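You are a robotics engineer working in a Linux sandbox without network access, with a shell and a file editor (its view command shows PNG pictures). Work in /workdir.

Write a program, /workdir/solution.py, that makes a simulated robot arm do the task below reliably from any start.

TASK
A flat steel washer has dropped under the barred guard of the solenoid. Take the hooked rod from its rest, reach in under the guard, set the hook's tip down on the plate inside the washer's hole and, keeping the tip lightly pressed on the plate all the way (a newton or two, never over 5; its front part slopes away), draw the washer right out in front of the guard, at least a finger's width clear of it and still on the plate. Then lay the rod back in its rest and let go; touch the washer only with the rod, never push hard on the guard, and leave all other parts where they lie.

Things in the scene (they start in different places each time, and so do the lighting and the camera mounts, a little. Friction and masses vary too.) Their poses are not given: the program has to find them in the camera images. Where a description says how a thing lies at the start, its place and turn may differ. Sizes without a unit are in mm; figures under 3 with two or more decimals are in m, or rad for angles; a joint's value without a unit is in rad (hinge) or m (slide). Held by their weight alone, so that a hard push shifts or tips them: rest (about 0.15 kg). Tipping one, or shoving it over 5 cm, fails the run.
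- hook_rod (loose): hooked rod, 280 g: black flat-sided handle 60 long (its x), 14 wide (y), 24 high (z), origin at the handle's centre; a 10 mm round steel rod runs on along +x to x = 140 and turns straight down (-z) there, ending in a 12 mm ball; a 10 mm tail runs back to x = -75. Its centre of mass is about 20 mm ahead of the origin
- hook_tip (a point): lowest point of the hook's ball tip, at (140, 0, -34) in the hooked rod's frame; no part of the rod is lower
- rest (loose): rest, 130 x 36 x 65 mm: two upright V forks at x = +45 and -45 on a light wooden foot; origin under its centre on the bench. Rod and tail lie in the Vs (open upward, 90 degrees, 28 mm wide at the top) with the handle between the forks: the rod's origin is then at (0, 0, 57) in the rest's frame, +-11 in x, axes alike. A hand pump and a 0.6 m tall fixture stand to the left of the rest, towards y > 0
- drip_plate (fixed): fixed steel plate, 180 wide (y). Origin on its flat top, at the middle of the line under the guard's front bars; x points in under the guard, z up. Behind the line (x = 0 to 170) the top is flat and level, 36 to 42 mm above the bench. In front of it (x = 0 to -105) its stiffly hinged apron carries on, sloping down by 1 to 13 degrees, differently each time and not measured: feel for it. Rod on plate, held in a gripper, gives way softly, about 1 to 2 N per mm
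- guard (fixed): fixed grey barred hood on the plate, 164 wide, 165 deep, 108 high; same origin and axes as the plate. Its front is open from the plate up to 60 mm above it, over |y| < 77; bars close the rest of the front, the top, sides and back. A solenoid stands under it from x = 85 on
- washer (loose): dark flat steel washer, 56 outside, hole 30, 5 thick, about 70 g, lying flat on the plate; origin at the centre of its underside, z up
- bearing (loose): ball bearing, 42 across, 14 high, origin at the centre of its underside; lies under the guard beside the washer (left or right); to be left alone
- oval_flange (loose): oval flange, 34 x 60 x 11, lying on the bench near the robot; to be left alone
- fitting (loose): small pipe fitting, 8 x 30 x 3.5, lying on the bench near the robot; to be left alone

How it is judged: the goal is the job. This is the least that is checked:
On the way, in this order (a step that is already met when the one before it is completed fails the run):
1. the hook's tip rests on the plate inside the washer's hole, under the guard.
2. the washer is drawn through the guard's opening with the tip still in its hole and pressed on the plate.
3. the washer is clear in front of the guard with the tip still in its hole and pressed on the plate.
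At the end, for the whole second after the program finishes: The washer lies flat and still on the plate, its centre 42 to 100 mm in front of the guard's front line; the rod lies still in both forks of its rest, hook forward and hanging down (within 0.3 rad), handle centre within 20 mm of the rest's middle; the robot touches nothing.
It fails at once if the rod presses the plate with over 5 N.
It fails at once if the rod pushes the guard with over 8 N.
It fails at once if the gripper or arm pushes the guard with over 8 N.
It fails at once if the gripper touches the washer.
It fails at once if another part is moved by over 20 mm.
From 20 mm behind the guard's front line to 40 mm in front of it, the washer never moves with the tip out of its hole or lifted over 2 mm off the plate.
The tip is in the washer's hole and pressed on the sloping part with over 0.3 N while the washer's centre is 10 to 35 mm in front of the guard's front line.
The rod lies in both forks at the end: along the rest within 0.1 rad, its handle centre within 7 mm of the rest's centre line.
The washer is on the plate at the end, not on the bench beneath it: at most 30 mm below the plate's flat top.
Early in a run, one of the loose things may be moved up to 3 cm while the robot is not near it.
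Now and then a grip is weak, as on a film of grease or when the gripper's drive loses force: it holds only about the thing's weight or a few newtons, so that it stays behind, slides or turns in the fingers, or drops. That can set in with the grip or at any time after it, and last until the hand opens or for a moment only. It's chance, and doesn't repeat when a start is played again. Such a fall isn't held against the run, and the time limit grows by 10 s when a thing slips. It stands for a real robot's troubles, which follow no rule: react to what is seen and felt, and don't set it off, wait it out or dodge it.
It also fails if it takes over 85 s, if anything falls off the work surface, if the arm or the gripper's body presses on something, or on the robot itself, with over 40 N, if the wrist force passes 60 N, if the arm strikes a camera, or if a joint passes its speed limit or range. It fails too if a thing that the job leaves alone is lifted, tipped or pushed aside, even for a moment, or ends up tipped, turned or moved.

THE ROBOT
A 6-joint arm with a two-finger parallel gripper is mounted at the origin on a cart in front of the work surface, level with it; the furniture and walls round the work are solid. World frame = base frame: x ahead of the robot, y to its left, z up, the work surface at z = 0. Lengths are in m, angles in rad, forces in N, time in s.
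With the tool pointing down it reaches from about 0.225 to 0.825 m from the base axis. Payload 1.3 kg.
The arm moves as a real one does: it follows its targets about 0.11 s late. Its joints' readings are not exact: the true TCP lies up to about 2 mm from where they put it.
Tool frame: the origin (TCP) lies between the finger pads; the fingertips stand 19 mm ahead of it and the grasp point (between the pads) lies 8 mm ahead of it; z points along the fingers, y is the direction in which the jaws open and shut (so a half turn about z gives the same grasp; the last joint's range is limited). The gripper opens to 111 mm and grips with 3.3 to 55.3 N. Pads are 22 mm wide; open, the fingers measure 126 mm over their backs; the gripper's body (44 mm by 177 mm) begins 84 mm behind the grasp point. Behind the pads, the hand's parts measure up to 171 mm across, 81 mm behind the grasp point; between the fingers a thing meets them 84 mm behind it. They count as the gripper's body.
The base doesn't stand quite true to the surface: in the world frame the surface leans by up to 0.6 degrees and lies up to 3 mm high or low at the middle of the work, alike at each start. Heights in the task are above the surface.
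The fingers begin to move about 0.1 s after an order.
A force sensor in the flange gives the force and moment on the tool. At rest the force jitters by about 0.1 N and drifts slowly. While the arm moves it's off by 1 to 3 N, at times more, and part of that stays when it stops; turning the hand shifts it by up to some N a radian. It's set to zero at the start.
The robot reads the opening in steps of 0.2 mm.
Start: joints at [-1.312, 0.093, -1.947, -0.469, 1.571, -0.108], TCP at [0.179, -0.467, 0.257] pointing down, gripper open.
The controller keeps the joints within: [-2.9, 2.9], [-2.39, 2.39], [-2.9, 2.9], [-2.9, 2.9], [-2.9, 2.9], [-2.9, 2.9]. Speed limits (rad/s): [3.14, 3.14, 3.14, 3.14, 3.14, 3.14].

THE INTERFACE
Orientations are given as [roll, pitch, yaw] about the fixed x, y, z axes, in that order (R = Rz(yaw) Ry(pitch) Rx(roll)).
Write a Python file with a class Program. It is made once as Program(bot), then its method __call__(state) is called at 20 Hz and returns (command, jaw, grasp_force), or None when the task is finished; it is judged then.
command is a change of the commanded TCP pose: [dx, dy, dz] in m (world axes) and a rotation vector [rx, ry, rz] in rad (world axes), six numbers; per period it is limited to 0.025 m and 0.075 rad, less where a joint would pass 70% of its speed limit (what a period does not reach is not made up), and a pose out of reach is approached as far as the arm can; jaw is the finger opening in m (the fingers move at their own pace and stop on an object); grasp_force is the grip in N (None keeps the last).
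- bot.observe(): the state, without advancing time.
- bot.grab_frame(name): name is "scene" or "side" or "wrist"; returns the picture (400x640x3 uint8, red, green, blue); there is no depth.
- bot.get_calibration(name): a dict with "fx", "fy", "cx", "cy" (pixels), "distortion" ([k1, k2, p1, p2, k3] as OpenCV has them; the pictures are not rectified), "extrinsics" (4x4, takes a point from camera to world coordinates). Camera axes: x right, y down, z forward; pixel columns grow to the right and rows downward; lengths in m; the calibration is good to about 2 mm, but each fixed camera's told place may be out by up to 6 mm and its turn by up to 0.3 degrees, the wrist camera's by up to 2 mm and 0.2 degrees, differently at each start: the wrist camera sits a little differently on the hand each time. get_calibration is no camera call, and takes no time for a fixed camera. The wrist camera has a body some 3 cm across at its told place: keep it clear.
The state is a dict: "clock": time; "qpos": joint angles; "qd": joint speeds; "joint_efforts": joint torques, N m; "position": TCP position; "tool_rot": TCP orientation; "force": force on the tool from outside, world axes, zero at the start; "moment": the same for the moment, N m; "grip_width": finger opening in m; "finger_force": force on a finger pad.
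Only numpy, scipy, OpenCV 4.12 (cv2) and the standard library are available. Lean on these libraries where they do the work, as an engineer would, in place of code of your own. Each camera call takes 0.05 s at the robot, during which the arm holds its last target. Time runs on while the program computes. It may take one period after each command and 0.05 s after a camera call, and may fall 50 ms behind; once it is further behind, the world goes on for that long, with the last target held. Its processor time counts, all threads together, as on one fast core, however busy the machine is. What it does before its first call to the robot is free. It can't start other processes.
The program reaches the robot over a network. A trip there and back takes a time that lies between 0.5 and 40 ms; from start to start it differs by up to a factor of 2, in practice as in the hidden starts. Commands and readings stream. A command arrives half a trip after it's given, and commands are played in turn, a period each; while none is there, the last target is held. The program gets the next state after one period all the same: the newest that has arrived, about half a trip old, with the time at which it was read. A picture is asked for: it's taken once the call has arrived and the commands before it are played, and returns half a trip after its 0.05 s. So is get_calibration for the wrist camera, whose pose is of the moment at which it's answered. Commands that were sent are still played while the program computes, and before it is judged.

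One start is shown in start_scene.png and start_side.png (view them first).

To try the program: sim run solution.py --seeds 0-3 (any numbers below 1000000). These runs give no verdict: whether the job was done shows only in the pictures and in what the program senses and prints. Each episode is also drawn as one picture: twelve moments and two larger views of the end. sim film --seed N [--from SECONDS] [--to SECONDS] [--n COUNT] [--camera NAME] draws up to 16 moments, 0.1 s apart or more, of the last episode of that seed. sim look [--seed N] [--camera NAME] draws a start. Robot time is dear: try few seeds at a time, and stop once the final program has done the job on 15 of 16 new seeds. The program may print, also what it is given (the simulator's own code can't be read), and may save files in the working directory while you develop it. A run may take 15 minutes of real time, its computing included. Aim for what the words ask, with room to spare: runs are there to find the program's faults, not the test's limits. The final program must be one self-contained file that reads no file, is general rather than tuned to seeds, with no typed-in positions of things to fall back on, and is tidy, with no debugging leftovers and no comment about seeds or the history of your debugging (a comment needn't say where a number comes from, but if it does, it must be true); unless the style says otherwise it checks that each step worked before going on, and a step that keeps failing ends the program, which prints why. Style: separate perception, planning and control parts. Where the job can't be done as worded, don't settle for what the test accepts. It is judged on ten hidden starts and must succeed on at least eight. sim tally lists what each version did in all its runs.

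View /workdir/start_scene.png

View /workdir/start_side.png

```bash
cd /workdir; ls -la; sim --help; sim run --help; sim look --help; sim film --help; nproc; python3 -V
```

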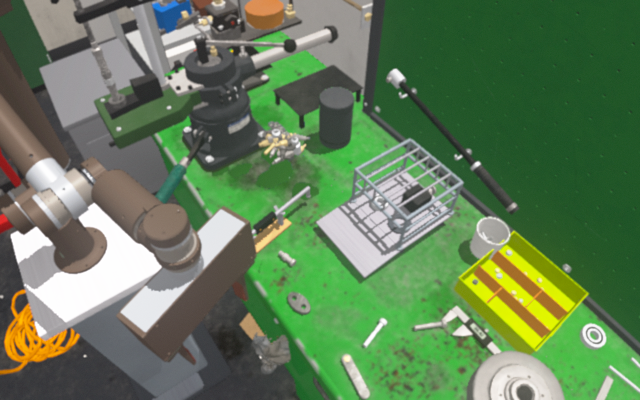

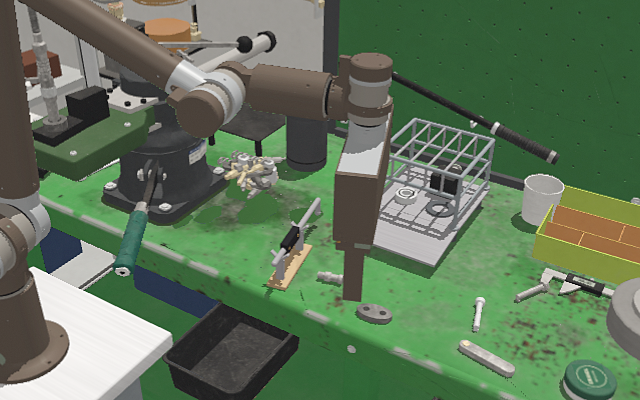

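```text
total 788
drwxr-xr-x  3 agent agent   4096 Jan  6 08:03 .
drwxr-xr-x 23 root  root    4096 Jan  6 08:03 ..
drwxr-xr-x  2 agent agent   4096 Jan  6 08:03 pics
-rw-r--r--  1 agent agent 395362 Jan  1  1970 start_scene.png
-rw-r--r--  1 agent agent 393401 Jan  1  1970 start_side.png
usage: sim [-h] {run,look,film,tally} ...

positional arguments:
  {run,look,film,tally}

options:
  -h, --help            show this help message and exit
usage: sim run [-h] [--seeds SEEDS] [--film] program

positional arguments:
  program

options:
  -h, --help     show this help message and exit
  --seeds SEEDS
  --film
usage: sim look [-h] [--seed SEED] [--camera CAMERA]

options:
  -h, --help       show this help message and exit
  --seed SEED
  --camera CAMERA
usage: sim film [-h] [--seed SEED] [--from START] [--to STOP] [--n N]
                [--camera CAMERA]

options:
  -h, --help       show this help message and exit
  --seed SEED
  --from START
  --to STOP
  --n N
  --camera CAMERA
4
Python 3.13.15
```

```bash
cd /workdir; mkdir -p d; cat > probe.py <<'E'
import numpy as np, cv2, pickle, time, os
class Program:
    def __init__(s,bot):
        s.bot=bot
        st=bot.observe(); print(st)
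        out={'st':st}
        for n in ['scene','side','wrist']:
            out[n]=(bot.grab_frame(n),bot.get_calibration(n)); print(n,out[n][1])
        k=0
        while os.path.exists(f'/workdir/d/p{k}.pkl'):k+=1
        pickle.dump(out,open(f'/workdir/d/p{k}.pkl','wb'))
    def __call__(s,st): return None
E
time sim run probe.py --seeds 0-0; ls d pics; sim tally
```

```bash
cd /workdir; for s in 1 2 3 4; do sim look --seed $s; done; sim look --seed 1 --camera wrist; ls pics
```

```text
seed 0: ran (1.61 s)
  peaks (forces smoothed over 0.04 s; joint_speed as a share of its limit): {'wrist_N': 0.05, 'joint_speed': 0.0}
  printed:
    {'clock': 0.0, 'qpos': array([-1.31173128,  0.09280512, -1.94760125, -0.45937512,  1.57373522,
           -0.10764835]), 'qd': array([-1.95924029e-05, -1.02075555e-03,  1.00999727e-04, -9.27292755e-04,
           -3.81923018e-03,  6.63512153e-05]), 'joint_efforts': array([-4.09540988e-03, -1.64478444e+01,  1.20530669e+01, -1.64087730e+00,
           -2.04890282e-04,  3.08452879e-03]), 'position': array([ 0.17928183, -0.46451161,  0.25576537]), 'tool_rot': array([-3.13757109,  0.00985992, -1.20407815]), 'force': array([0., 0., 0.]), 'moment': array([-7.59758902e-05, -1.06900505e-03,  6.46652271e-04]), 'finger_force': 0.0, 'grip_width': 0.1111}
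    scene {'fx': 424.9051194963491, 'fy': 424.9051194963491, 'cx': 318.4764491378098, 'cy': 198.63949039934735, 'distortion': array([-0.11365321,  0.        ,  0.        ,  0.        ,  0.        ]), 'extrinsics': array([[ 0.82005913, -0.45528197,  0.34672952,  0.14914625],
           [-0.57172714, -0.62518035,  0.53129804, -0.76845025],
           [-0.02512194, -0.63393048, -0.77298191,  0.82129712],
           [ 0.        ,  0.        ,  0.        ,  1.        ]])}
    side {'fx': 714.2922168734493, 'fy': 714.2922168734493, 'cx': 320.99025370178873, 'cy': 198.39613051058168, 'distortion': array([0.01518285, 0.        , 0.        , 0.        , 0.        ]), 'extrinsics': array([[ 0.45666073, -0.49006932,  0.74249111, -0.4801011 ],
           [-0.88933337, -0.22952636,  0.39547921, -0.76939879],
           [-0.02339094, -0.84092194, -0.54065067,  0.77626648],
           [ 0.        ,  0.        ,  0.        ,  1.        ]])}
    wrist {'fx': 418.26632696924054, 'fy': 418.26632696924054, 'cx': 319.6213554661387, 'cy': 198.5251894698942, 'distortion': array([0.03517719, 0.        , 0.        , 0.        , 0.        ]), 'extrinsics': array([[-0.93351129, -0.34520624, -0.09689849,  0.19783323],
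           [-0.35853105,  0.89610484,  0.26163257, -0.54111024],
           [-0.00348599,  0.27897808, -0.96029114,  0.4002343 ],
           [ 0.        ,  0.        ,  0.        ,  1.        ]])}
1 run
d:
p0.pkl

pics:
version 1, probe.py: 1 runs, on seeds 0; peak wrist force 0 N, highest fall 0 mm, largest shift of a thing to be left alone 0 mm
The program as it stands hasn't run.

real	0m9.583s
user	0m0.021s
sys	0m0.024s
```

```text
picture: /workdir/pics/look_1.png
picture: /workdir/pics/look_2.png
picture: /workdir/pics/look_3.png
picture: /workdir/pics/look_4.png
picture: /workdir/pics/look_5.png
look_1.png
look_2.png
look_3.png
look_4.png
look_5.png
```

```bash
cd /workdir; python3 -c "
import cv2,numpy as np
a=[cv2.imread(f'pics/look_{i}.png') for i in range(1,6)]
print([x.shape for x in a])
cv2.imwrite('d/m.png',np.vstack([np.hstack(a[:2]),np.hstack(a[2:4])]))
"; ls -R /workdir
```

View /workdir/d/m.png

View /workdir/pics/look_5.png

```text
[(400, 640, 3), (400, 640, 3), (400, 640, 3), (400, 640, 3), (400, 640, 3)]
/workdir:
d
pics
probe.py
start_scene.png
start_side.png

/workdir/d:
m.png
p0.pkl

/workdir/pics:
look_1.png
look_2.png
look_3.png
look_4.png
look_5.png
```

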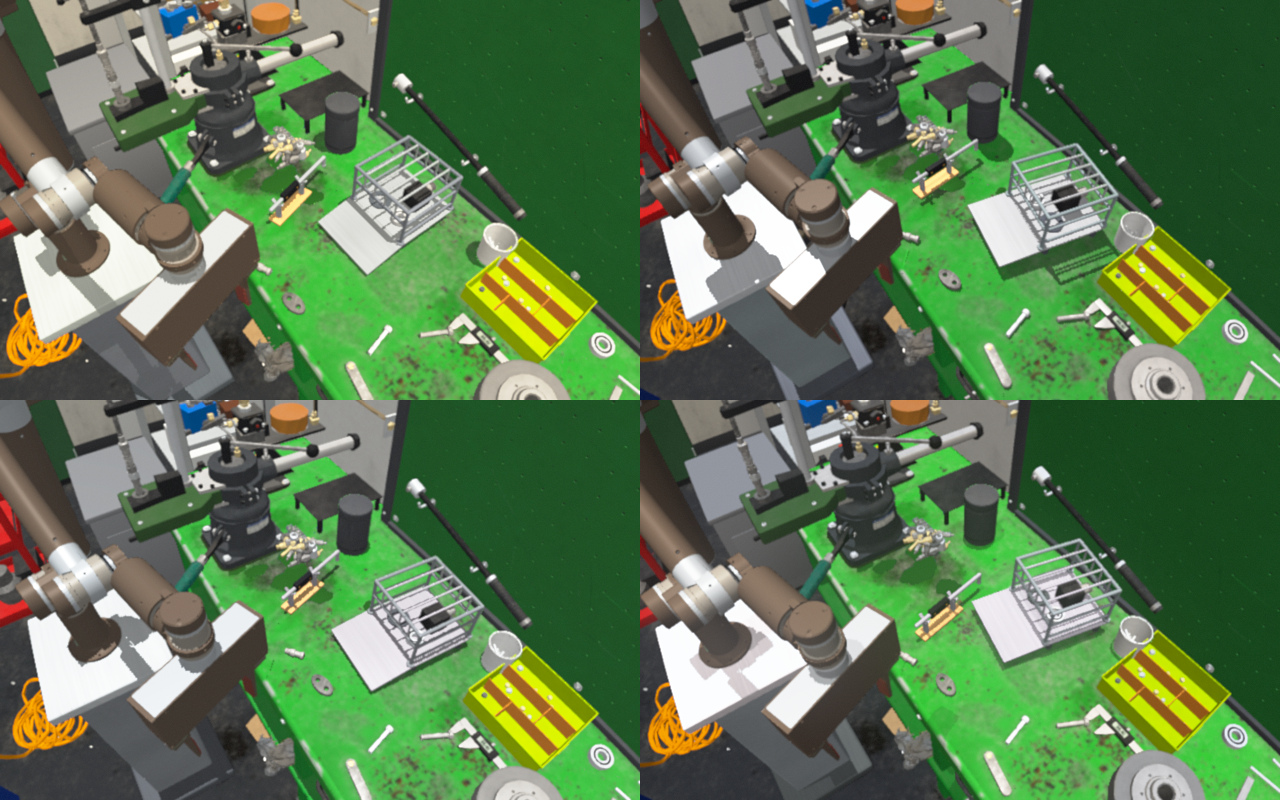

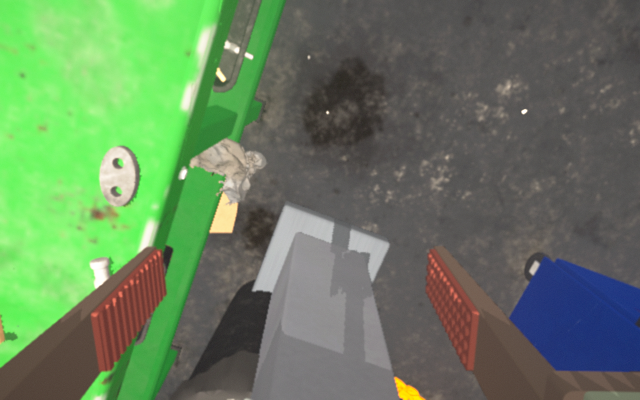

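```bash
cd /workdir; cat > u.py <<'E'
import numpy as np, cv2, pickle
from scipy.spatial.transform import Rotation as Rot
np.set_printoptions(precision=4,suppress=True,linewidth=150)
def K(c): return np.array([[c['fx'],0,c['cx']],[0,c['fy'],c['cy']],[0,0,1]])
def back(c,uv,z):
    n=cv2.undistortPoints(np.array(uv,float).reshape(-1,1,2),K(c),c['distortion']).reshape(-1,2)
    T=c['extrinsics'];d=np.c_[n,np.ones(len(n))]@T[:3,:3].T
    return T[:3,3]+d*((z-T[2,3])/d[:,2])[:,None]
def proj(c,P):
    T=c['extrinsics'];p=(np.array(P,float).reshape(-1,3)-T[:3,3])@T[:3,:3]
    return cv2.projectPoints(p,np.zeros(3),np.zeros(3),K(c),c['distortion'])[0].reshape(-1,2)
E
python3 -c "
from u import *
d=pickle.load(open('d/p0.pkl','rb'))
st=d['st'];R=Rot.from_euler('xyz',st['tool_rot']).as_matrix();T=d['wrist'][1]['extrinsics']
print(R);print(R.T@T[:3,:3],R.T@(T[:3,3]-st['position']))
c=d['scene'][1]
print(back(c,[[317,225],[364,275],[398,252]],.04))
print(back(c,[[266,222],[308,190]],.057))
print(back(c,[[356,168],[410,140],[462,182],[406,218]],.148))
print(back(c,[[298,302],[286,258],[283,150],[335,140]],.0), back(c,[[165,195],[290,45],[330,35]],.15))
for n in ['scene','side']: cv2.imwrite('d/%s.png'%n,cv2.resize(d[n][0][:,:,::-1],None,fx=2.5,fy=2.5,interpolation=cv2.INTER_CUBIC))
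"
```

View /workdir/d/side.png

View /workdir/d/scene.png

```text
[[ 0.3585 -0.9335  0.0002]
 [-0.9335 -0.3585  0.0106]
 [-0.0099 -0.004  -0.9999]]
[[ 0.     -0.963  -0.2695]
 [ 1.     -0.0001  0.0005]
 [-0.0005 -0.2695  0.963 ]] [ 0.0767  0.0096 -0.1453]
[[ 0.4527 -0.2928  0.04  ]
 [ 0.4588 -0.4553  0.04  ]
 [ 0.5532 -0.4545  0.04  ]]
[[ 0.3582 -0.2294  0.057 ]
 [ 0.487  -0.2068  0.057 ]]
[[ 0.5665 -0.283   0.148 ]
 [ 0.7227 -0.2865  0.148 ]
 [ 0.7238 -0.4477  0.148 ]
 [ 0.5626 -0.4479  0.148 ]]
[[ 0.3222 -0.4089  0.    ]
 [ 0.3594 -0.3028  0.    ]
 [ 0.5378 -0.0028 -0.    ]
 [ 0.6777 -0.0558 -0.    ]] [[ 0.1933 -0.1076  0.15  ]
 [ 0.7204  0.229   0.15  ]
 [ 0.8494  0.2038  0.15  ]]
```

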